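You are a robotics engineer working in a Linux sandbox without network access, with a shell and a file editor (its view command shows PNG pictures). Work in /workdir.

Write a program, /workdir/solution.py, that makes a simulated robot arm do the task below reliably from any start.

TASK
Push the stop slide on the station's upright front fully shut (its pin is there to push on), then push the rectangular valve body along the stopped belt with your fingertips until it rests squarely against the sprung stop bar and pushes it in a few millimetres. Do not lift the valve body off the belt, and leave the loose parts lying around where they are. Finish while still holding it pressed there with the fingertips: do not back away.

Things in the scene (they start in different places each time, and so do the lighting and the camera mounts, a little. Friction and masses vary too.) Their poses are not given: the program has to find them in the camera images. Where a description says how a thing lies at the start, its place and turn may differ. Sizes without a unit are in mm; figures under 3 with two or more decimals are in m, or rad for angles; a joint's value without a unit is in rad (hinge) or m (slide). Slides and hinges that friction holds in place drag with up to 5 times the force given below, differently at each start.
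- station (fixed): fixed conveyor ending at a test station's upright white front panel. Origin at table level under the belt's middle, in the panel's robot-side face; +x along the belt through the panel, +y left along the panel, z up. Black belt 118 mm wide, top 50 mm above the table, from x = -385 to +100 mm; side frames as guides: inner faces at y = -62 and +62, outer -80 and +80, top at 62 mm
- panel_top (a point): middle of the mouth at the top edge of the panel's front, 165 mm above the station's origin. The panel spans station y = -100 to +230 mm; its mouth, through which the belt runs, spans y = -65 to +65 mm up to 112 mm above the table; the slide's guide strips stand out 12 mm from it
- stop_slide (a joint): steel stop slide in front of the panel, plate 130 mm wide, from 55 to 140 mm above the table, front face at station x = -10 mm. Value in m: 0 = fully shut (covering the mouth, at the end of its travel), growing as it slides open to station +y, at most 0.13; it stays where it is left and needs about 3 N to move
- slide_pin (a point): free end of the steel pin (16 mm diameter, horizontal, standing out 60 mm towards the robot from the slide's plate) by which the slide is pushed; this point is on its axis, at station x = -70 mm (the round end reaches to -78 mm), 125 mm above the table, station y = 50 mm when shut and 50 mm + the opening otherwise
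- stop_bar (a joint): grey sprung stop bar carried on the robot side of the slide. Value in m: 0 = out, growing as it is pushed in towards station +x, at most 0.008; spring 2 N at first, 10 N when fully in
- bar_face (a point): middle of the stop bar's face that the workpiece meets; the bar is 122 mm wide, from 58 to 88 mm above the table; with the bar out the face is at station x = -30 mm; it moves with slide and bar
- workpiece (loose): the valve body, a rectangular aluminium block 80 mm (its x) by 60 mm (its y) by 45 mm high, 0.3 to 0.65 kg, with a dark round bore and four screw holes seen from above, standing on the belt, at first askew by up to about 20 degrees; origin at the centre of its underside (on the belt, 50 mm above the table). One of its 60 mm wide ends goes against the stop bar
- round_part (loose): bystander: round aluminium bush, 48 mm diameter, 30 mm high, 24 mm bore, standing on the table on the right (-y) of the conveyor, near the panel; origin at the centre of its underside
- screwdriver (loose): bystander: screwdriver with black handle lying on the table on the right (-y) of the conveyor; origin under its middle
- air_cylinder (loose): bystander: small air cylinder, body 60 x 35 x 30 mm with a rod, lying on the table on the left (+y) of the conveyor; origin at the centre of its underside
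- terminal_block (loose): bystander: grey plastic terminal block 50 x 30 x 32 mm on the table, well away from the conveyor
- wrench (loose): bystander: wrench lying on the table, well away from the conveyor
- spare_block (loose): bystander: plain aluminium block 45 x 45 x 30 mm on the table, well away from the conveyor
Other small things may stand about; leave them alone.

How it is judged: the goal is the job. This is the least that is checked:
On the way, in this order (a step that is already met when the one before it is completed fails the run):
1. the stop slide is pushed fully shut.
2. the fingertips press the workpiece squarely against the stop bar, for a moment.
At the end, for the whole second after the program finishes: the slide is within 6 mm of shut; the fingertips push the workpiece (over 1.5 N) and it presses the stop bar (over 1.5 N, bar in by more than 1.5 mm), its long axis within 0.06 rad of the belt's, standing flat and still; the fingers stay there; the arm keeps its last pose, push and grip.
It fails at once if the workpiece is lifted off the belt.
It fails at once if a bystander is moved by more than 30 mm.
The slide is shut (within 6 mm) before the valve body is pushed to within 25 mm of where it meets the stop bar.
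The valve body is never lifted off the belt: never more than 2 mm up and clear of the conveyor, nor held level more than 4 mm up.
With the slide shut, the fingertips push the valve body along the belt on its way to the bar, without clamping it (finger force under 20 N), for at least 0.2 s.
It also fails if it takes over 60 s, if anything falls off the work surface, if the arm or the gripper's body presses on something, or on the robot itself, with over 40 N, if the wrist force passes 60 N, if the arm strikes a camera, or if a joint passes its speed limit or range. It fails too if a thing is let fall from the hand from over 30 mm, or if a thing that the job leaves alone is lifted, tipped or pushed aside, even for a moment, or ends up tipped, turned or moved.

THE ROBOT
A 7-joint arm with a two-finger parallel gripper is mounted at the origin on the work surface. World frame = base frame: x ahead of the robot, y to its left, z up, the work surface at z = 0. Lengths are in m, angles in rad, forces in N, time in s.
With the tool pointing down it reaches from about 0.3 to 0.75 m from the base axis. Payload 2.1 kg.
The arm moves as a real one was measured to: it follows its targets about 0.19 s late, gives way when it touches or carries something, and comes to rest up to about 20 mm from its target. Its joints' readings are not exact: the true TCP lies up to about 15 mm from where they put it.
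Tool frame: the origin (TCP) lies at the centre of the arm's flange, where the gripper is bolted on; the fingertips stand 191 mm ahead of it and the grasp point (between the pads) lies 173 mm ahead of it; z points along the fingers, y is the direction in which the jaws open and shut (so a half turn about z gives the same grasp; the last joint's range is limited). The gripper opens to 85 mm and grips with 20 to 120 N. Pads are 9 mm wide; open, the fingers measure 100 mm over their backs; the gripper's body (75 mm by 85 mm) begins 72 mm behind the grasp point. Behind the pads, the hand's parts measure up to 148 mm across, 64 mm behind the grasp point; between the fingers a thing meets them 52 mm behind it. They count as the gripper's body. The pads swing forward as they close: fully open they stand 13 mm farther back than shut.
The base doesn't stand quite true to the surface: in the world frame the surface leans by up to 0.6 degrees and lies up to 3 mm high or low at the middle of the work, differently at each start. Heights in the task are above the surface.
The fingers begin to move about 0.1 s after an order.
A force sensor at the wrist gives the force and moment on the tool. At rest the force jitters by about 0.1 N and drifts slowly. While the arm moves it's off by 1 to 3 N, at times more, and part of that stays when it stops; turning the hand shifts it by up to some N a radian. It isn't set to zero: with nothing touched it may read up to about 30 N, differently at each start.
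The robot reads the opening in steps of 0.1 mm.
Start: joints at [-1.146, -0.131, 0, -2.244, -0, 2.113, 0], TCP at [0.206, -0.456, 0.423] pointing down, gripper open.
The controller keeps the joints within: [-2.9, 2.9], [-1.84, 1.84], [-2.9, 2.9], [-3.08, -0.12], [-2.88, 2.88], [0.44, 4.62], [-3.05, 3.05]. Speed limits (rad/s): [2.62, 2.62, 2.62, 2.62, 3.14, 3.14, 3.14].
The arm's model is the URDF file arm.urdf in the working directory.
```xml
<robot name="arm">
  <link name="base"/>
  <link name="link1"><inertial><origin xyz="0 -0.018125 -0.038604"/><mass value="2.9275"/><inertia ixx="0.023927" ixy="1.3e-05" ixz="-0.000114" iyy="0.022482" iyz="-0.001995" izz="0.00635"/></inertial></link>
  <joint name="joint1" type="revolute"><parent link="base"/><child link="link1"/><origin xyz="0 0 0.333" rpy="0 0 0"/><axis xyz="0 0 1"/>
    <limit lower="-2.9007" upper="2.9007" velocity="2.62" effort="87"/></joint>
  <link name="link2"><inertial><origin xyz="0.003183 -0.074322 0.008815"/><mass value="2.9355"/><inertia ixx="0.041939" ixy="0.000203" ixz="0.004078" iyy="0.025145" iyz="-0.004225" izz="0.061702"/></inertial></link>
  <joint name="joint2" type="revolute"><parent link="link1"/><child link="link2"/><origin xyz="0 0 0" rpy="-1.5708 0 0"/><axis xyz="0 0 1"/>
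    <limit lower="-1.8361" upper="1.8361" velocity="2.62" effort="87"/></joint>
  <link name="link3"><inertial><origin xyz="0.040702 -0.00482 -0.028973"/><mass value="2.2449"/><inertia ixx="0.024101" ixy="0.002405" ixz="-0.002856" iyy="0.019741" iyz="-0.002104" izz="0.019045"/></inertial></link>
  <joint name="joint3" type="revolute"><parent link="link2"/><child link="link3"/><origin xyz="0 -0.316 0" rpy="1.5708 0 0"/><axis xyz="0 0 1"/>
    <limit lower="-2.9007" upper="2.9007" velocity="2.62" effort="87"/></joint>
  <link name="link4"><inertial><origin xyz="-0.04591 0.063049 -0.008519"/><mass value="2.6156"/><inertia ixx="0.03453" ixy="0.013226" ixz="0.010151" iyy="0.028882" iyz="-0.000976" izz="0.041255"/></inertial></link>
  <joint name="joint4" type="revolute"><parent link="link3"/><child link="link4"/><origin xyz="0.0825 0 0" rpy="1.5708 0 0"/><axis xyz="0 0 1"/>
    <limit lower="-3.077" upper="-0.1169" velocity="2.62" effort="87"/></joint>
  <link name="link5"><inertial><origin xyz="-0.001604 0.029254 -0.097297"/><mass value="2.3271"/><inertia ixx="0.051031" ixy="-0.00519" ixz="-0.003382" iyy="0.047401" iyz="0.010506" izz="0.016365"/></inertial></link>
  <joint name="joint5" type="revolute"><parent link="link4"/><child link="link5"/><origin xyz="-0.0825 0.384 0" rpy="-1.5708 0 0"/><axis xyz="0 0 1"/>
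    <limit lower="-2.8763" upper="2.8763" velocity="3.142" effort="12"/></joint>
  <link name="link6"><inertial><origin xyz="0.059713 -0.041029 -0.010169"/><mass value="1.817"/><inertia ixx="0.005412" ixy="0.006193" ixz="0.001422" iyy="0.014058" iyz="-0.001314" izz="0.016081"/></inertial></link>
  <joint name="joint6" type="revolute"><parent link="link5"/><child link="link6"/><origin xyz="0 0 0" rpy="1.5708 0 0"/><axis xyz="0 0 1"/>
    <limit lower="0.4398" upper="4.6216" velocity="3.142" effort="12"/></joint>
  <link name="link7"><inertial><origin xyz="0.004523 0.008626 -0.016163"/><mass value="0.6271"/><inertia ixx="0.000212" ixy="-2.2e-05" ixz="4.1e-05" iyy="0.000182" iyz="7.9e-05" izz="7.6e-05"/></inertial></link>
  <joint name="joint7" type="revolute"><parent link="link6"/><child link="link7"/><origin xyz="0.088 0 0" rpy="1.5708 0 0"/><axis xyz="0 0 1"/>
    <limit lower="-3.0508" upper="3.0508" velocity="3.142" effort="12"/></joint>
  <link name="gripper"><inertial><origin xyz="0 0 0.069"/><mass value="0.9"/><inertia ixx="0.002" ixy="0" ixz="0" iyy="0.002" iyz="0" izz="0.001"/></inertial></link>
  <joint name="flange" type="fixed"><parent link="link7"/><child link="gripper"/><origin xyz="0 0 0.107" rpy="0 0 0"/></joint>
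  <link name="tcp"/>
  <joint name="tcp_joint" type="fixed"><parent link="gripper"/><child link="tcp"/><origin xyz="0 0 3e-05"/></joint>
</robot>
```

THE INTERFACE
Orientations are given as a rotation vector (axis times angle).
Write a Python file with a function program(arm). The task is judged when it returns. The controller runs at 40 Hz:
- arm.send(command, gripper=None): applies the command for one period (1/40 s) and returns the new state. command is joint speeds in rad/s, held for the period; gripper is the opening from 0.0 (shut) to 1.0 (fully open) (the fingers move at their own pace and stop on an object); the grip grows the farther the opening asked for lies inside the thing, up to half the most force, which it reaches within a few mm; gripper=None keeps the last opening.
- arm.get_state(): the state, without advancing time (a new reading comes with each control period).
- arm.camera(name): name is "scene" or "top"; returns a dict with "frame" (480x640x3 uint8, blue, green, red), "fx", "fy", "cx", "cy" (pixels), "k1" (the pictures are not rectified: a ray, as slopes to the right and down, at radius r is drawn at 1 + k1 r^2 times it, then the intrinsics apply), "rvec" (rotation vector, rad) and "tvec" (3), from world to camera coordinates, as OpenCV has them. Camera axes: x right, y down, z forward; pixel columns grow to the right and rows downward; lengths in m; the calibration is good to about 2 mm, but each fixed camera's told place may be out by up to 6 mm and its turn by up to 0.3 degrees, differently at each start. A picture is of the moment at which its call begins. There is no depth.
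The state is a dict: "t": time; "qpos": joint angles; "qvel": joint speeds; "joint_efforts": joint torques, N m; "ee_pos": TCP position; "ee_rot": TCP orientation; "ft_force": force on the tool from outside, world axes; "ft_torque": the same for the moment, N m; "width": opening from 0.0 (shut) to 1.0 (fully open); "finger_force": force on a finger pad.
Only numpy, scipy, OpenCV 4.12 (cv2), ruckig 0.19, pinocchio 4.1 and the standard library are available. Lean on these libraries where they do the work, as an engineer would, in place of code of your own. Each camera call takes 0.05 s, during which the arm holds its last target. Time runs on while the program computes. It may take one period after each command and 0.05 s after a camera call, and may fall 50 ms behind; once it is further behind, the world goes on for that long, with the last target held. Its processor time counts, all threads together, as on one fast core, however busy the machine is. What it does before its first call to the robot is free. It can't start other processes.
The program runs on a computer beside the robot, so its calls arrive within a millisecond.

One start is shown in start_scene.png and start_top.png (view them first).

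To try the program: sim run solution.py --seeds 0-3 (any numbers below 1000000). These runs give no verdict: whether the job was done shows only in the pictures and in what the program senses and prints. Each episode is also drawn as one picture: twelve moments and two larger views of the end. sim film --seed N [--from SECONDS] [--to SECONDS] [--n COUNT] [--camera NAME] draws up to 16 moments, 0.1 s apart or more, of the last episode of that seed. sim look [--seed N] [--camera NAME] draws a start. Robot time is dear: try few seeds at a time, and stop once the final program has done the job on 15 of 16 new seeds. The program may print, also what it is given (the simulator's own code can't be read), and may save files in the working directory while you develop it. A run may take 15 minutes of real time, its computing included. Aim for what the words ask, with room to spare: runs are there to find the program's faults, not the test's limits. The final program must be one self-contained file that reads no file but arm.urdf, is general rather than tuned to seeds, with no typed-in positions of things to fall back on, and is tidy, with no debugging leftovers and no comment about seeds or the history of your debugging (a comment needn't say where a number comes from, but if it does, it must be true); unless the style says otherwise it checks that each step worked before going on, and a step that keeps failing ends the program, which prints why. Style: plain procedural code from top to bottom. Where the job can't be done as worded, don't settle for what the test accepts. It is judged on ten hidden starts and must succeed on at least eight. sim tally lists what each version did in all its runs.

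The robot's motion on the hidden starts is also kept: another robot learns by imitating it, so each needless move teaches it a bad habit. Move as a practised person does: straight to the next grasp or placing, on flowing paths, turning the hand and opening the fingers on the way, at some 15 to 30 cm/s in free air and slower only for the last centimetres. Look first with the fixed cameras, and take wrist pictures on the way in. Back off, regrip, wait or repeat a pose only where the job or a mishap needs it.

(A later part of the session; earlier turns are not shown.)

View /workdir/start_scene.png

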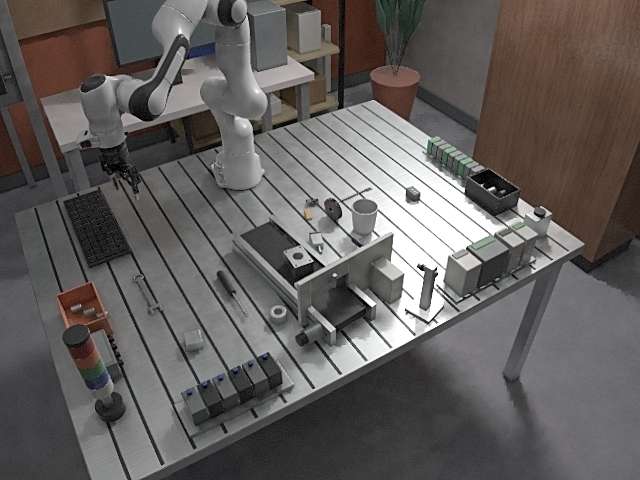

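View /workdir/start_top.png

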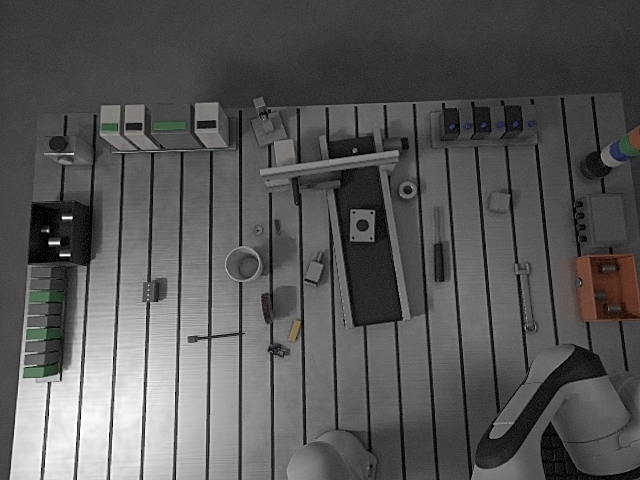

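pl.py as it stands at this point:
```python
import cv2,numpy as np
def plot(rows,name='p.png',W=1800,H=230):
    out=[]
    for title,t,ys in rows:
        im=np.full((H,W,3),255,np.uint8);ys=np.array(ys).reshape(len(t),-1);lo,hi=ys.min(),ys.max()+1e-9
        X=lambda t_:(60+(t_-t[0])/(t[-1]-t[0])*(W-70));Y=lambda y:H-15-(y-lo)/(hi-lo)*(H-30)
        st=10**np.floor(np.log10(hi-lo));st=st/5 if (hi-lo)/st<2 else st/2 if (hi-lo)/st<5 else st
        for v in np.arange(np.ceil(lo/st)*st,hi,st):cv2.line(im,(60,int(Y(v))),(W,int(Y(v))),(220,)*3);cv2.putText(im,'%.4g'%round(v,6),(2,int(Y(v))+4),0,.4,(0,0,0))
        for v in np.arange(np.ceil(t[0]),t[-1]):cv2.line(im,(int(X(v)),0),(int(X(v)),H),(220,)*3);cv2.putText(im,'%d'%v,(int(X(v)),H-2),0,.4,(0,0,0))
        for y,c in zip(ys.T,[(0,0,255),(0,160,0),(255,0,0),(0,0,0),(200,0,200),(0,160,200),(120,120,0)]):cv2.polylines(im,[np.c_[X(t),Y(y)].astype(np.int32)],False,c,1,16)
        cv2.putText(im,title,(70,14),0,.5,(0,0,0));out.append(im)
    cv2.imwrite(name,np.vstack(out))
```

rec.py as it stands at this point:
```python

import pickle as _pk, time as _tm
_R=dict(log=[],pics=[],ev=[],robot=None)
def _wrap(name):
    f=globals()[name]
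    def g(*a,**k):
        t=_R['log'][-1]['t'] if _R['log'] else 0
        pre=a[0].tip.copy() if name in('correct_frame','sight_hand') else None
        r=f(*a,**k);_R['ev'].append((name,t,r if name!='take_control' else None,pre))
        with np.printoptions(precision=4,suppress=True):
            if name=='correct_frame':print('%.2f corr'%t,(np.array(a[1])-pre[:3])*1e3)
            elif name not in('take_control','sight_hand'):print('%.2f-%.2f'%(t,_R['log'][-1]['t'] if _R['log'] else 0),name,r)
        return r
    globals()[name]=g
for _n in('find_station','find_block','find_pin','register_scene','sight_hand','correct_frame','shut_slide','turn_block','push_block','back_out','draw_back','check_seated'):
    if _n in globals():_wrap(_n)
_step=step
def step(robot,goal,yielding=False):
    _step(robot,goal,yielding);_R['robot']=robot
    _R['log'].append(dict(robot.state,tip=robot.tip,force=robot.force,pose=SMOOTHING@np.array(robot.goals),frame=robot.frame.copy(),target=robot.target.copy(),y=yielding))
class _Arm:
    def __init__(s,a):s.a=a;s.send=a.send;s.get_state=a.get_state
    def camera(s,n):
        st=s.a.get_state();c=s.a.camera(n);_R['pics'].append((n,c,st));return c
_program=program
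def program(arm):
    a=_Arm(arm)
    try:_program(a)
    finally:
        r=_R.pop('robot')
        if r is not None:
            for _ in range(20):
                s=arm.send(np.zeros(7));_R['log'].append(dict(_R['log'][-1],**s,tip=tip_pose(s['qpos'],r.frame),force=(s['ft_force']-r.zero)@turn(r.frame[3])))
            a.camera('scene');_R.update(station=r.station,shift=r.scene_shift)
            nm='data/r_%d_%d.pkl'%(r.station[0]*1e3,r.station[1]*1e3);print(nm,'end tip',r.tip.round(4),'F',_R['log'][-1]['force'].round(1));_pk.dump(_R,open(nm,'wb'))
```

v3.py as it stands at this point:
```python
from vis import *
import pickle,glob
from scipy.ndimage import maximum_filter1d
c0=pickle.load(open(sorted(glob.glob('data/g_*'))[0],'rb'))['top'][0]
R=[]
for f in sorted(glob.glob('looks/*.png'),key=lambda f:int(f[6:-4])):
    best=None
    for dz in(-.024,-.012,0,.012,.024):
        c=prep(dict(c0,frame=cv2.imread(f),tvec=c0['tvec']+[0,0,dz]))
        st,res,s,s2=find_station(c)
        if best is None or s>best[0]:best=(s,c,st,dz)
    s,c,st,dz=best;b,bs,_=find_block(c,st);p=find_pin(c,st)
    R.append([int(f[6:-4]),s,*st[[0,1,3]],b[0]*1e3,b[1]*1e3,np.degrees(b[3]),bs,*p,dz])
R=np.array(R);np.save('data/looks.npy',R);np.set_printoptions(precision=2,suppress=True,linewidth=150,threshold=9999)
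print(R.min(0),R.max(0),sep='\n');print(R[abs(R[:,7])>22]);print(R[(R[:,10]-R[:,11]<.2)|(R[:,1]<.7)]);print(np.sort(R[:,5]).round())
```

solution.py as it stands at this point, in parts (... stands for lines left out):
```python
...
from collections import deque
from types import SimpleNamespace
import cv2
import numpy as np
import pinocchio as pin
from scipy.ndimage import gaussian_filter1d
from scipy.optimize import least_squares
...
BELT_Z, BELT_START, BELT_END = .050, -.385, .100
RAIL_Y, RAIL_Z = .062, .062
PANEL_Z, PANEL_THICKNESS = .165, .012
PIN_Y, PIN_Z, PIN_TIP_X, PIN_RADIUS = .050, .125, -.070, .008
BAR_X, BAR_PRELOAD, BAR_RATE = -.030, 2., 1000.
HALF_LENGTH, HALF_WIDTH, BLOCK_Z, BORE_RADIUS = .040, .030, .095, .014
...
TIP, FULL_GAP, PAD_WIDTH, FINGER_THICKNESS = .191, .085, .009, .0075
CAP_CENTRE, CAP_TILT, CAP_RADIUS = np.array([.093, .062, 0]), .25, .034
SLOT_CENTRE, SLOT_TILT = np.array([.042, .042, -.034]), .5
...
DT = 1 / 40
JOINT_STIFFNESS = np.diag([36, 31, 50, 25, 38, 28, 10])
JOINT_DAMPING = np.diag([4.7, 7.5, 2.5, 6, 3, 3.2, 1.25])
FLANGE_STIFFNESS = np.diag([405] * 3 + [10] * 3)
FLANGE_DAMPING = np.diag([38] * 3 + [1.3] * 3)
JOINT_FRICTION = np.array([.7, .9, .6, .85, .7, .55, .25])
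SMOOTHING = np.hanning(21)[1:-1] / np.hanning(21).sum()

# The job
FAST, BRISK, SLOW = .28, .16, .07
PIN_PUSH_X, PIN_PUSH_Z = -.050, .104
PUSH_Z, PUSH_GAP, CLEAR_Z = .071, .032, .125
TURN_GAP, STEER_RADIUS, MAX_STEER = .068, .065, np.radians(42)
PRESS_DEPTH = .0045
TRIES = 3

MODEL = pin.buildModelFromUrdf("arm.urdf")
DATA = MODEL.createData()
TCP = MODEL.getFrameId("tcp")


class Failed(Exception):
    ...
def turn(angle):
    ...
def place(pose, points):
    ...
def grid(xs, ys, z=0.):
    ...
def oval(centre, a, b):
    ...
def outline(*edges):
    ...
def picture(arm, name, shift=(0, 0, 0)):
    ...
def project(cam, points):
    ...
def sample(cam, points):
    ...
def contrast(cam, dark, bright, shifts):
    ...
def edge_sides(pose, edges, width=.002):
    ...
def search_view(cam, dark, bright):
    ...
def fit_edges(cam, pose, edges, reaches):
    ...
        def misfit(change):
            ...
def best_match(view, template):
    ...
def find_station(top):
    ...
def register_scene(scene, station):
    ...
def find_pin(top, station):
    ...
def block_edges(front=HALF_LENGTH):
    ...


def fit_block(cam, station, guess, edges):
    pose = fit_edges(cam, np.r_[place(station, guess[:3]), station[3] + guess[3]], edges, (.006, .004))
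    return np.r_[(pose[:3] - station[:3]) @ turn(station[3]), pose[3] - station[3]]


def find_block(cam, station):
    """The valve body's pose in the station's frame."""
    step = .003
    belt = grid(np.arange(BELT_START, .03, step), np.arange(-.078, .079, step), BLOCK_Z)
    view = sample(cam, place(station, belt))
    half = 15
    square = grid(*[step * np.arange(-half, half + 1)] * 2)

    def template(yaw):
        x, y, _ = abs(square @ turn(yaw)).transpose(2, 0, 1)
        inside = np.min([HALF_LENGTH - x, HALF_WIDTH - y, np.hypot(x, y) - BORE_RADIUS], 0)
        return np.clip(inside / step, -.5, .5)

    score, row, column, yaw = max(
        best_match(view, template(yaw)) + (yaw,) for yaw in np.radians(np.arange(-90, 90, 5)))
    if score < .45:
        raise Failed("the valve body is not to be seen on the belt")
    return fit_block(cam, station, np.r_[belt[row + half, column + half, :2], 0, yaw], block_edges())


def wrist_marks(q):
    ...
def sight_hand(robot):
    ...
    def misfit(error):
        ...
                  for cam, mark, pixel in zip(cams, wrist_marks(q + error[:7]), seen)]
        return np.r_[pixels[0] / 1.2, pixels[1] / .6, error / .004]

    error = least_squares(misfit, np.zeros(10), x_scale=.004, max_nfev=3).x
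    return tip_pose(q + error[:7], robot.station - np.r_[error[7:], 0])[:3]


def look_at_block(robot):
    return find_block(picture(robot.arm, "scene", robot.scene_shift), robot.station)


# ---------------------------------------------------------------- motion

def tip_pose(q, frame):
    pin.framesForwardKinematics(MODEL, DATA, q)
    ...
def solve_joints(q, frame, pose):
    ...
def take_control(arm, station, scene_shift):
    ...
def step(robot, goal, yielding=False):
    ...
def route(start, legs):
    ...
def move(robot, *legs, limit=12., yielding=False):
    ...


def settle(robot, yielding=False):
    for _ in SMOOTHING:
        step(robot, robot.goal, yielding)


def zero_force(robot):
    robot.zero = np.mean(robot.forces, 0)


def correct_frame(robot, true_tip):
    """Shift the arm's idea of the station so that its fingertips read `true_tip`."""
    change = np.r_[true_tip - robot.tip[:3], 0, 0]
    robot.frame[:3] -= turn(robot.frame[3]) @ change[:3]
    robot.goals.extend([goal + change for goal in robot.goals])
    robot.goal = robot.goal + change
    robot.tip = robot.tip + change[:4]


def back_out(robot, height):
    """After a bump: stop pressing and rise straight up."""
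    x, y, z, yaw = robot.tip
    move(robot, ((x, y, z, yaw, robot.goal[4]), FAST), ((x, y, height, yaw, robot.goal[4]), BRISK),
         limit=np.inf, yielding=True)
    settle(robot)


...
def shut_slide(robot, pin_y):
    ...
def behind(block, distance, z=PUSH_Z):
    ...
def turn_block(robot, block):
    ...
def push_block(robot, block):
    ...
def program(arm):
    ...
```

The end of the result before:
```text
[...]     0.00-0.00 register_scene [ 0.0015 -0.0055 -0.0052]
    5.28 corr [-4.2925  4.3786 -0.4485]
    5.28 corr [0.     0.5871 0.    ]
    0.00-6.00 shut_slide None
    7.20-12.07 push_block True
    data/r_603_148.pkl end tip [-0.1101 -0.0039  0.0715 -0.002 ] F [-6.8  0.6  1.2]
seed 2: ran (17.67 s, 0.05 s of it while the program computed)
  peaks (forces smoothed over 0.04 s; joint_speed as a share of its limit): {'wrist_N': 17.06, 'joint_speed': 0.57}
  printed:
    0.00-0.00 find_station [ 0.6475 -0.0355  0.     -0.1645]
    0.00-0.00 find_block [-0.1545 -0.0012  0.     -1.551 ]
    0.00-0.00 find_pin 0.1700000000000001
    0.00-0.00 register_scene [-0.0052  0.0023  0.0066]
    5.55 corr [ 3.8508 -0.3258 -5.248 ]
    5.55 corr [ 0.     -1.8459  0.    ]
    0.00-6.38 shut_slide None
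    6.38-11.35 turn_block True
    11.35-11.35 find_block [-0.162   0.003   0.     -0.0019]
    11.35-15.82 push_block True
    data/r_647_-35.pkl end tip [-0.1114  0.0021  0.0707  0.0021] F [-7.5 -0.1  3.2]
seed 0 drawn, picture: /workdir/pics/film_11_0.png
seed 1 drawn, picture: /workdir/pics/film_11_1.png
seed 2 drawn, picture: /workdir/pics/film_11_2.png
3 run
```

```bash
cd /workdir; cat > an.py <<'E'
from solution import *
from pl import plot
import pickle,sys,glob,os
def load(f):
    d=pickle.load(open(f,'rb'));return d,{k:np.array([l[k] for l in d['log']]) for k in d['log'][0]}
class A:
    def __init__(s,c):s.c=c
    def camera(s,n):return s.c
def crop(cam,p,k=5,w=380,h=380):
    u=project(cam,p);M=np.array([[k,0,w/2-k*u[0]],[0,k,h/2-k*u[1]]]);return cv2.warpAffine(cam['frame'],M,(w,h),flags=cv2.INTER_CUBIC),M
def latest(n):return sorted(glob.glob('data/r_*'),key=os.path.getmtime)[-n:]
if __name__=='__main__':
  rows=[];ims=[]
  for f in latest(int(sys.argv[1])):
    d,L=load(f);t=L['t']
    rows+=[(f+' tip',t,L['tip'][:,:3].clip(-.25,1)*1e3),('err',t,((L['tip']-np.roll(L['pose'],3,0)[:,:4])[:,:3]*1e3).clip(-10,10)),('force',t,L['force'])]
    n,c,s=d['pics'][-1];cam=picture(A(c),n,d['shift']);im,M=crop(cam,place(d['station'],[-.1,0,.12]),7,600,600)
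    for v in project(cam,place(d['station'],np.array([L['tip'][-1,:3]+[0,s*.02,0] for s in(-1,1)]))):cv2.circle(im,tuple((M@np.r_[v,1]).round().astype(int)),2,(0,0,255),-1)
    ims.append(im)
  plot(rows,H=200);cv2.imwrite('m.png',np.hstack(ims))
E
python3 an.py 3
```

View /workdir/p.png

View /workdir/m.png

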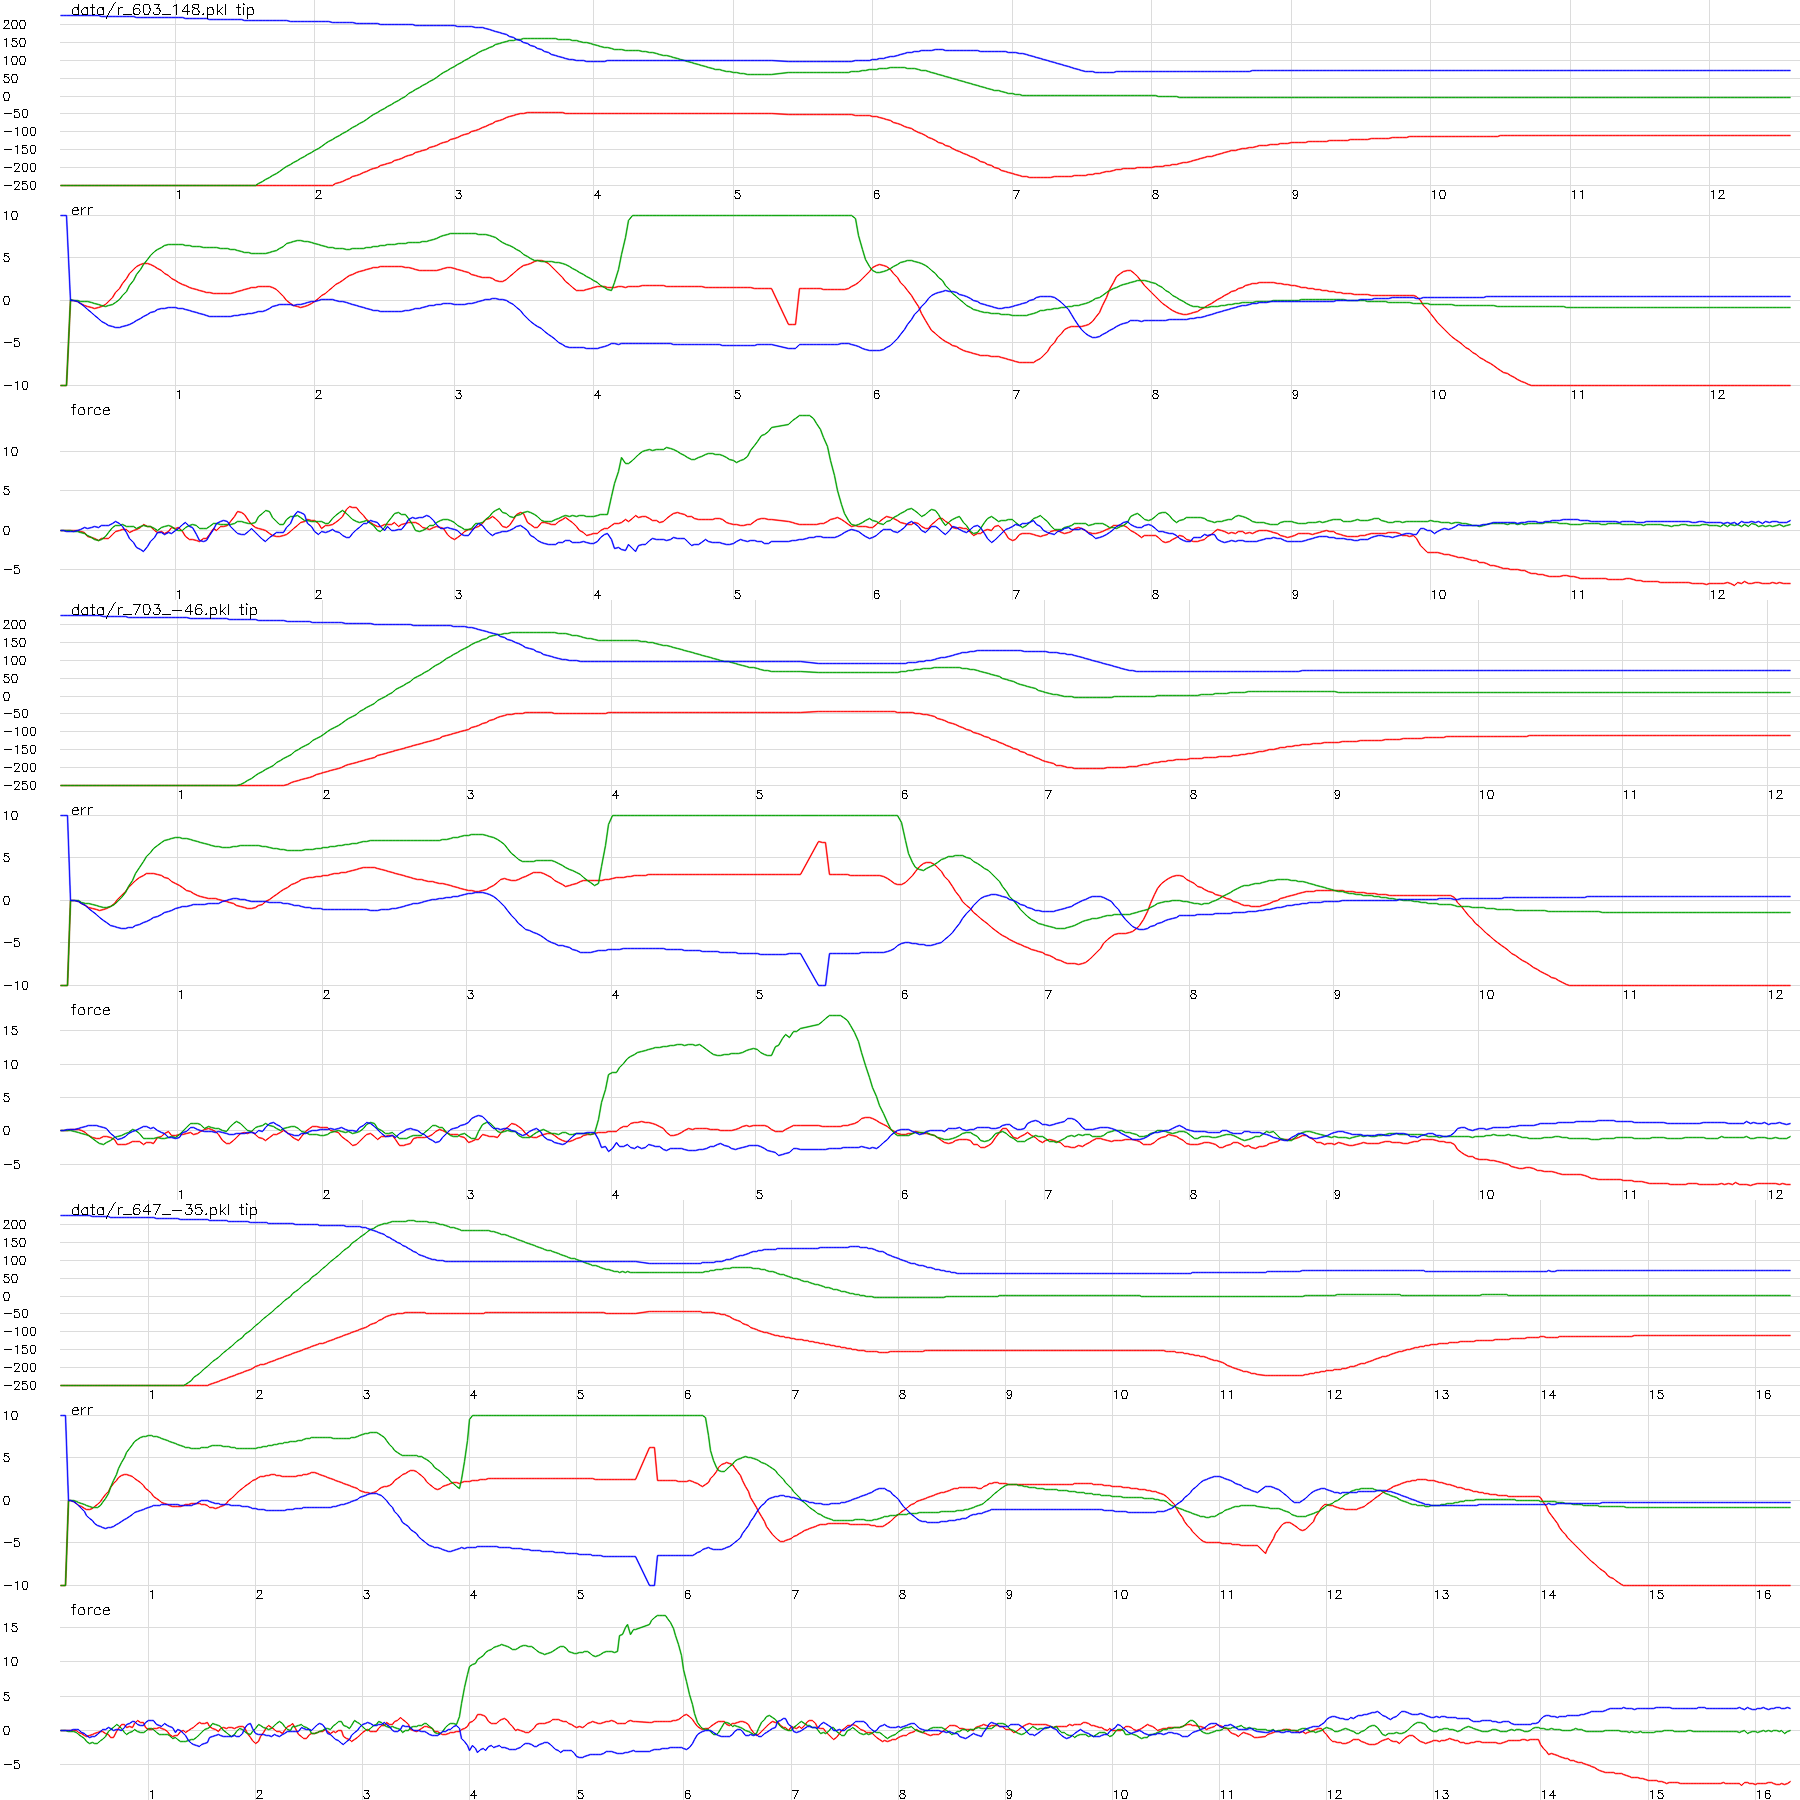

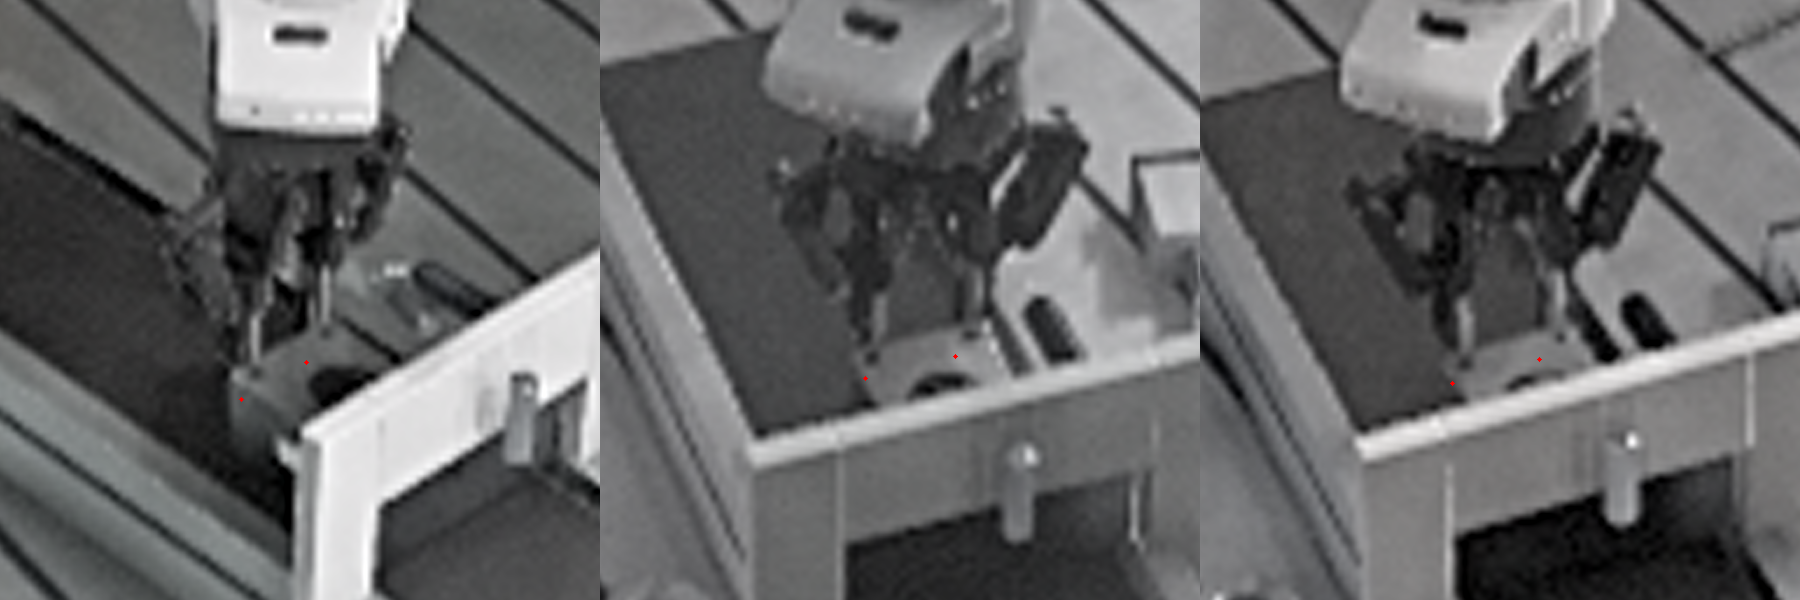

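```bash
cd /workdir; python3 - <<'E'
s=open('solution.py').read()
s=s.replace('''def find_block(cam, station):
    """The valve body's pose in the station's frame."""
    step = .003
    belt = grid(np.arange(BELT_START, .03, step), np.arange(-.078, .079, step), BLOCK_Z)
    view = sample(cam, place(station, belt))
    half = 15
''','''def find_block(cam, station, x_from, x_to):
    """The valve body's pose in the station's frame, its centre being within this stretch of belt."""
    step, half = .003, 15
    belt = grid(np.arange(x_from - step * half, x_to + step * half, step),
                np.arange(-.078, .079, step), BLOCK_Z)
    view = sample(cam, place(station, belt))
''')
s=s.replace('''def look_at_block(robot):
    return find_block(picture(robot.arm, "scene", robot.scene_shift), robot.station)
''','''def look_at_block(robot, x):
    """The valve body's pose near station `x`, from the scene camera: the arm hides it from above."""
    scene = picture(robot.arm, "scene", robot.scene_shift)
    return find_block(scene, robot.station, x - .035, x + .035)
''')
s=s.replace('''def zero_force(robot):
    robot.zero = np.mean(robot.forces, 0)


''','')
s=s.replace("PIN_PUSH_X, PIN_PUSH_Z = -.050, .104","PIN_PUSH_X, PIN_PUSH_Z = -.052, .108")
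s=s.replace("PRESS_DEPTH = .0045\n","SEAT_X, PRESS_DEPTH = BAR_X - HALF_LENGTH, .0045\nCLEAR_X = -.140\n")
s=s[:s.index('def back_out')]+'''def recover(robot, x, y, z):
    """After a mishap: stop pressing, rise straight up, go to (x, y, z) and sight the hand anew."""
    here = np.r_[robot.tip, robot.goal[4]]
    above = np.r_[here[:2], z, here[3:]]
    move(robot, (here, FAST), (above, BRISK), limit=np.inf, yielding=True)
    if not move(robot, ((x, y, z, 0, here[4]), BRISK), limit=30):
        raise Failed("the hand is caught on something")
    settle(robot)
    correct_frame(robot, sight_hand(robot))


# ---------------------------------------------------------------- the job

def is_crosswise(block):
    return abs(np.sin(block[3])) > np.sin(MAX_STEER)


def is_too_near(block):
    """Whether the valve body is in the slide's way, or too near the bar to be straightened."""
    steering = 0 if is_crosswise(block) else .015 + .045 * abs(block[3])
    return SEAT_X - block[0] < max(.028, steering)


def draw_back(robot, block):
    """Slide the valve body away from the panel, with the fingertips pressed on its top."""
    for _ in range(TRIES):
        x, y = block[0] - .008, block[1]
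        if not move(robot, ((x - .04, y - .03, .18, 0, PUSH_GAP), FAST),
                    ((x, y, CLEAR_Z + .02, 0, PUSH_GAP), FAST), ((x, y, CLEAR_Z, 0, PUSH_GAP), BRISK)):
            raise Failed("the hand bumped into something on its way to the valve body")
        settle(robot)
        correct_frame(robot, sight_hand(robot))
        free = robot.force[2]
        move(robot, ((x, y, BLOCK_Z + .006, 0, PUSH_GAP), SLOW))
        while robot.force[2] - free < 4 and robot.tip[2] > BLOCK_Z - .012:
            step(robot, robot.goal - [0, 0, .025 * DT, 0, 0], yielding=True)
        end_x = x + CLEAR_X - block[0]
        move(robot, ((end_x, y, robot.goal[2], 0, PUSH_GAP), SLOW), limit=30, yielding=True)
        settle(robot, yielding=True)
        move(robot, ((end_x, y, CLEAR_Z + .01, 0, PUSH_GAP), BRISK), limit=30, yielding=True)
        move(robot, ((end_x, y + .09, .18, 0, 0), FAST), limit=30)
        block = look_at_block(robot, CLEAR_X)
        if not is_too_near(block):
            return block
    raise Failed("the valve body could not be drawn out of the slide's way")


def push_pin(robot, shut_y):
    """Push the pin along until it stops. True if the hand ends up leaning on it."""
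    trail = deque(maxlen=8)
    while robot.force[1] < 25 and robot.tip[1] > shut_y - .025:
        if np.hypot(robot.force[0], robot.force[2]) > 12:
            return False
        speed = np.interp(robot.tip[1] - shut_y, [.025, .045], [.04, .10])
        step(robot, robot.goal - [0, speed * DT, 0, 0, 0], yielding=True)
        trail.append(robot.tip[1])
        stalled = len(trail) == trail.maxlen and trail[0] - trail[-1] < .001
        if stalled and robot.tip[1] < shut_y + .025 and robot.force[1] > 3:
            break
    return robot.force[1] > 3


def shut_slide(robot, pin_y):
    """Come down beside the pin with the fingers shut, push it home and back off its end."""
    shut_y = PIN_Y + PIN_RADIUS + FINGER_THICKNESS
    y = pin_y + .036
    lead_in = [((PIN_PUSH_X - .04, y - .03, .195, 0, 0), FAST)]
    for _ in range(TRIES):
        arrived = move(robot, *lead_in, ((PIN_PUSH_X, y, .165, 0, 0), FAST),
                       ((PIN_PUSH_X, y, PIN_PUSH_Z, 0, 0), BRISK),
                       ((PIN_PUSH_X, y - .02, PIN_PUSH_Z, 0, 0), .05))
        if arrived and push_pin(robot, shut_y):
            x, seen_y, z = sight_hand(robot)
            if abs(seen_y - shut_y) < .008:
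                correct_frame(robot, [x, shut_y, z])
                move(robot, ((robot.goal[0], shut_y + .006, robot.goal[2], 0, 0), FAST),
                     ((PIN_TIP_X - .025, shut_y + .008, CLEAR_Z + .005, 0, 0), BRISK),
                     limit=40, yielding=True)
                return
        lead_in = []
        recover(robot, PIN_PUSH_X - .01, y, .185)
    raise Failed("the slide would not shut")


def behind(block, distance, z=PUSH_Z):
    """The hand pose for pushing, `distance` short of touching the valve body's rear end."""
    x, y, _ = place(block, [-HALF_LENGTH - PAD_WIDTH / 2 - distance, 0, 0])
    return x, y, z, block[3], PUSH_GAP


def turn_block(robot, block):
    """Turn a crosswise valve body lengthwise between loosely spread fingers, and end behind it.

    It is turned clockwise and well back from the panel, so that the fingers keep clear of the pin.
    """
    x, y = block[:2]
    yaw = block[3] % np.pi
    yaw -= np.clip(yaw - np.pi / 2, 0, .3)
    z = PUSH_Z - .007  # spread fingers are shorter
    slack = np.arccos(2 * HALF_WIDTH / np.hypot(TURN_GAP, PAD_WIDTH)) - np.arctan2(PAD_WIDTH, TURN_GAP)
    end_x = min(x, CLEAR_X)
    rear_x = end_x - HALF_LENGTH - .028
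    return move(robot, ((x, y, CLEAR_Z + .015, yaw, FULL_GAP), BRISK),
                ((x, y, BLOCK_Z + .005, yaw, FULL_GAP), .12),
                ((x, y, z, yaw, FULL_GAP), SLOW),
                ((x, y, z, yaw - .1, TURN_GAP), SLOW),
                ((end_x, 0, z, yaw - .8, TURN_GAP), .09),
                ((end_x, 0, z, -slack + .05, TURN_GAP), .09),
                ((end_x, 0, z, -slack, TURN_GAP), .02),
                ((end_x - .01, 0, z, 0, FULL_GAP), .10),
                ((rear_x + .008, 0, z, 0, FULL_GAP), .12),
                ((rear_x, 0, PUSH_Z, 0, PUSH_GAP), .08))


def steer_block(robot, block):
    """Set both fingertips on the valve body's rear end and push it on an arc into line with the belt."""
    legs = []
    if robot.goal[2] > BLOCK_Z:
        legs += [(behind(block, .018, CLEAR_Z), .2), (behind(block, .018), .12)]
    legs.append((behind(block, -.003), .05))
    length = np.clip(SEAT_X - block[0] - .015, 0, STEER_RADIUS * abs(block[3]))
    pose = np.r_[place(block, [.003, 0, 0]), block[3]]
    for _ in range(6):
        pose[:3] = place(pose, turn(-block[3] / 12) @ [length / 6, 0, 0])
        pose[3] -= block[3] / 6
        legs.append((behind(pose, 0), .08))
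    return move(robot, *legs)


def press_into_bar(robot):
    """Push straight on until the bar's spring, over and above the belt's drag, shows the wanted depth."""
    touch_x = BAR_X - 2 * HALF_LENGTH - PAD_WIDTH / 2
    drags = deque([-robot.force[0]], 30)
    while robot.tip[0] < touch_x + .016 and np.linalg.norm(robot.force) < 25:
        push, at_bar = -robot.force[0], robot.tip[0] > touch_x - .007
        if not at_bar:
            drags.append(push)
        short = np.median(drags) + BAR_PRELOAD + BAR_RATE * PRESS_DEPTH - push
        if short < .8 and robot.tip[0] > touch_x - .007:
            settle(robot, yielding=True)
            return
        speed = np.interp(robot.goal[0] - touch_x, [-.035, -.010], [.10, .03])
        if at_bar:
            speed = min(speed, .004 * short + .002)
        step(robot, robot.goal + [speed * DT, 0, 0, 0, 0], yielding=at_bar)
    raise Failed("the valve body did not meet the stop bar where it should")


def check_seated(robot):
    """The valve body's rear half, which shows over the panel, must lie square and up at the bar."""
    scene = picture(robot.arm, "scene", robot.scene_shift)
    guess = np.array([SEAT_X + PRESS_DEPTH, robot.tip[1], 0, 0])
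    block = fit_block(scene, robot.station, guess, block_edges(front=-.005))
    if abs(block[3]) > .1 or abs(block[0] - guess[0]) > .012:
        raise Failed("the valve body does not seem to sit squarely against the bar")
    return block


def line_up_block(robot, block):
    """Leave the valve body moving along the belt, lengthwise, with the fingertips behind it."""
    for _ in range(TRIES + 1):
        if not is_crosswise(block):
            if steer_block(robot, block):
                return
        elif turn_block(robot, block):
            block = look_at_block(robot, min(block[0], CLEAR_X))
            continue
        recover(robot, block[0] - .07, 0, CLEAR_Z + .015)
        block = look_at_block(robot, block[0])
    raise Failed("the valve body could not be lined up with the belt")


def program(arm):
    try:
        top = picture(arm, "top")
        station = find_station(top)
        block = find_block(top, station, BELT_START + HALF_LENGTH, BAR_X)
        pin_y = find_pin(top, station)
        robot = take_control(arm, station, register_scene(picture(arm, "scene"), station))

        if is_too_near(block):
            block = draw_back(robot, block)
        shut_slide(robot, pin_y)
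        line_up_block(robot, block)
        press_into_bar(robot)
        check_seated(robot)
        print("Done: the slide is shut and the valve body is held against the stop bar.")
    except Failed as failure:
        print("Stopped:", failure)
'''
open('solution.py','w').write(s)
s=open('rec.py').read().replace("'push_block','back_out'","'steer_block','press_into_bar','recover'");open('rec.py','w').write(s)
E
cat > t2.py <<'E'
from an import *
np.set_printoptions(precision=3,suppress=True,linewidth=150)
for f in sorted(glob.glob('data/g_*')):
    d=pickle.load(open(f,'rb'));top=picture(A(d['top'][0]),'top');st=find_station(top);b=find_block(top,st,-.345,-.03);sh=register_scene(picture(A(d['scene'][0]),'scene'),st)
    print(b,find_block(picture(A(d['scene'][0]),'scene',sh),st,b[0]-.035,b[0]+.035)-b)
for f in latest(3):
    d,L=load(f);r=SimpleNamespace(arm=A(d['pics'][-1][1]),scene_shift=d['shift'],station=d['station'],tip=L['tip'][-1])
    try:print(f,check_seated(r))
    except Failed as e:print(f,e)
c0=pickle.load(open(sorted(glob.glob('data/g_*'))[0],'rb'))['top'][0];out=[]
for f in sorted(glob.glob('looks/*.png'),key=lambda f:int(f[6:-4])):
    c=picture(A(dict(c0,frame=cv2.imread(f))),'top')
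    try:st=find_station(c);b=find_block(c,st,-.345,-.03);p=find_pin(c,st)
    except Failed as e:print(f,e);continue
    o=np.exp(sample(c,place(st,grid(np.arange(.04,-.26,-.0016),np.arange(.2,-.06,-.0016),.11))))-20
    o=cv2.cvtColor(np.clip(o*1.3,0,255).astype(np.uint8),8);px=lambda P:(int((.2-P[1])/.0016),int((.04-P[0])/.0016))
    cv2.circle(o,px((-.07,p)),2,(0,0,255),-1);cv2.line(o,px(place(b,[-.04,0,0])),px(place(b,[.04,0,0])),(0,255,0));cv2.putText(o,f[6:-4],(3,180),0,.5,(0,255,255),1);out.append(o)
out+=[out[0]*0]*(120-len(out))
cv2.imwrite('m.png',np.vstack([np.hstack(out[i*12:i*12+12]) for i in range(10)]))
E
python3 t2.py
```

View /workdir/m.png

```text
[-0.154 -0.001  0.    -1.551] [ 0.007 -0.001  0.     0.019]
[-0.16  -0.003  0.    -0.067] [ 0.002 -0.002  0.     0.004]
[-0.136  0.009  0.     0.16 ] [ 0.004 -0.     0.    -0.004]
[-0.171 -0.001  0.    -0.24 ] [ 0.007 -0.001  0.     0.008]
[-0.145 -0.004  0.    -0.232] [0.003 0.001 0.    0.018]
[-0.173 -0.004  0.    -0.323] [ 0.002 -0.     0.     0.008]
data/r_603_148.pkl [-0.066 -0.008  0.    -0.02 ]
data/r_703_-46.pkl [-0.063  0.008  0.    -0.039]
data/r_647_-35.pkl [-0.063  0.005  0.     0.047]
```

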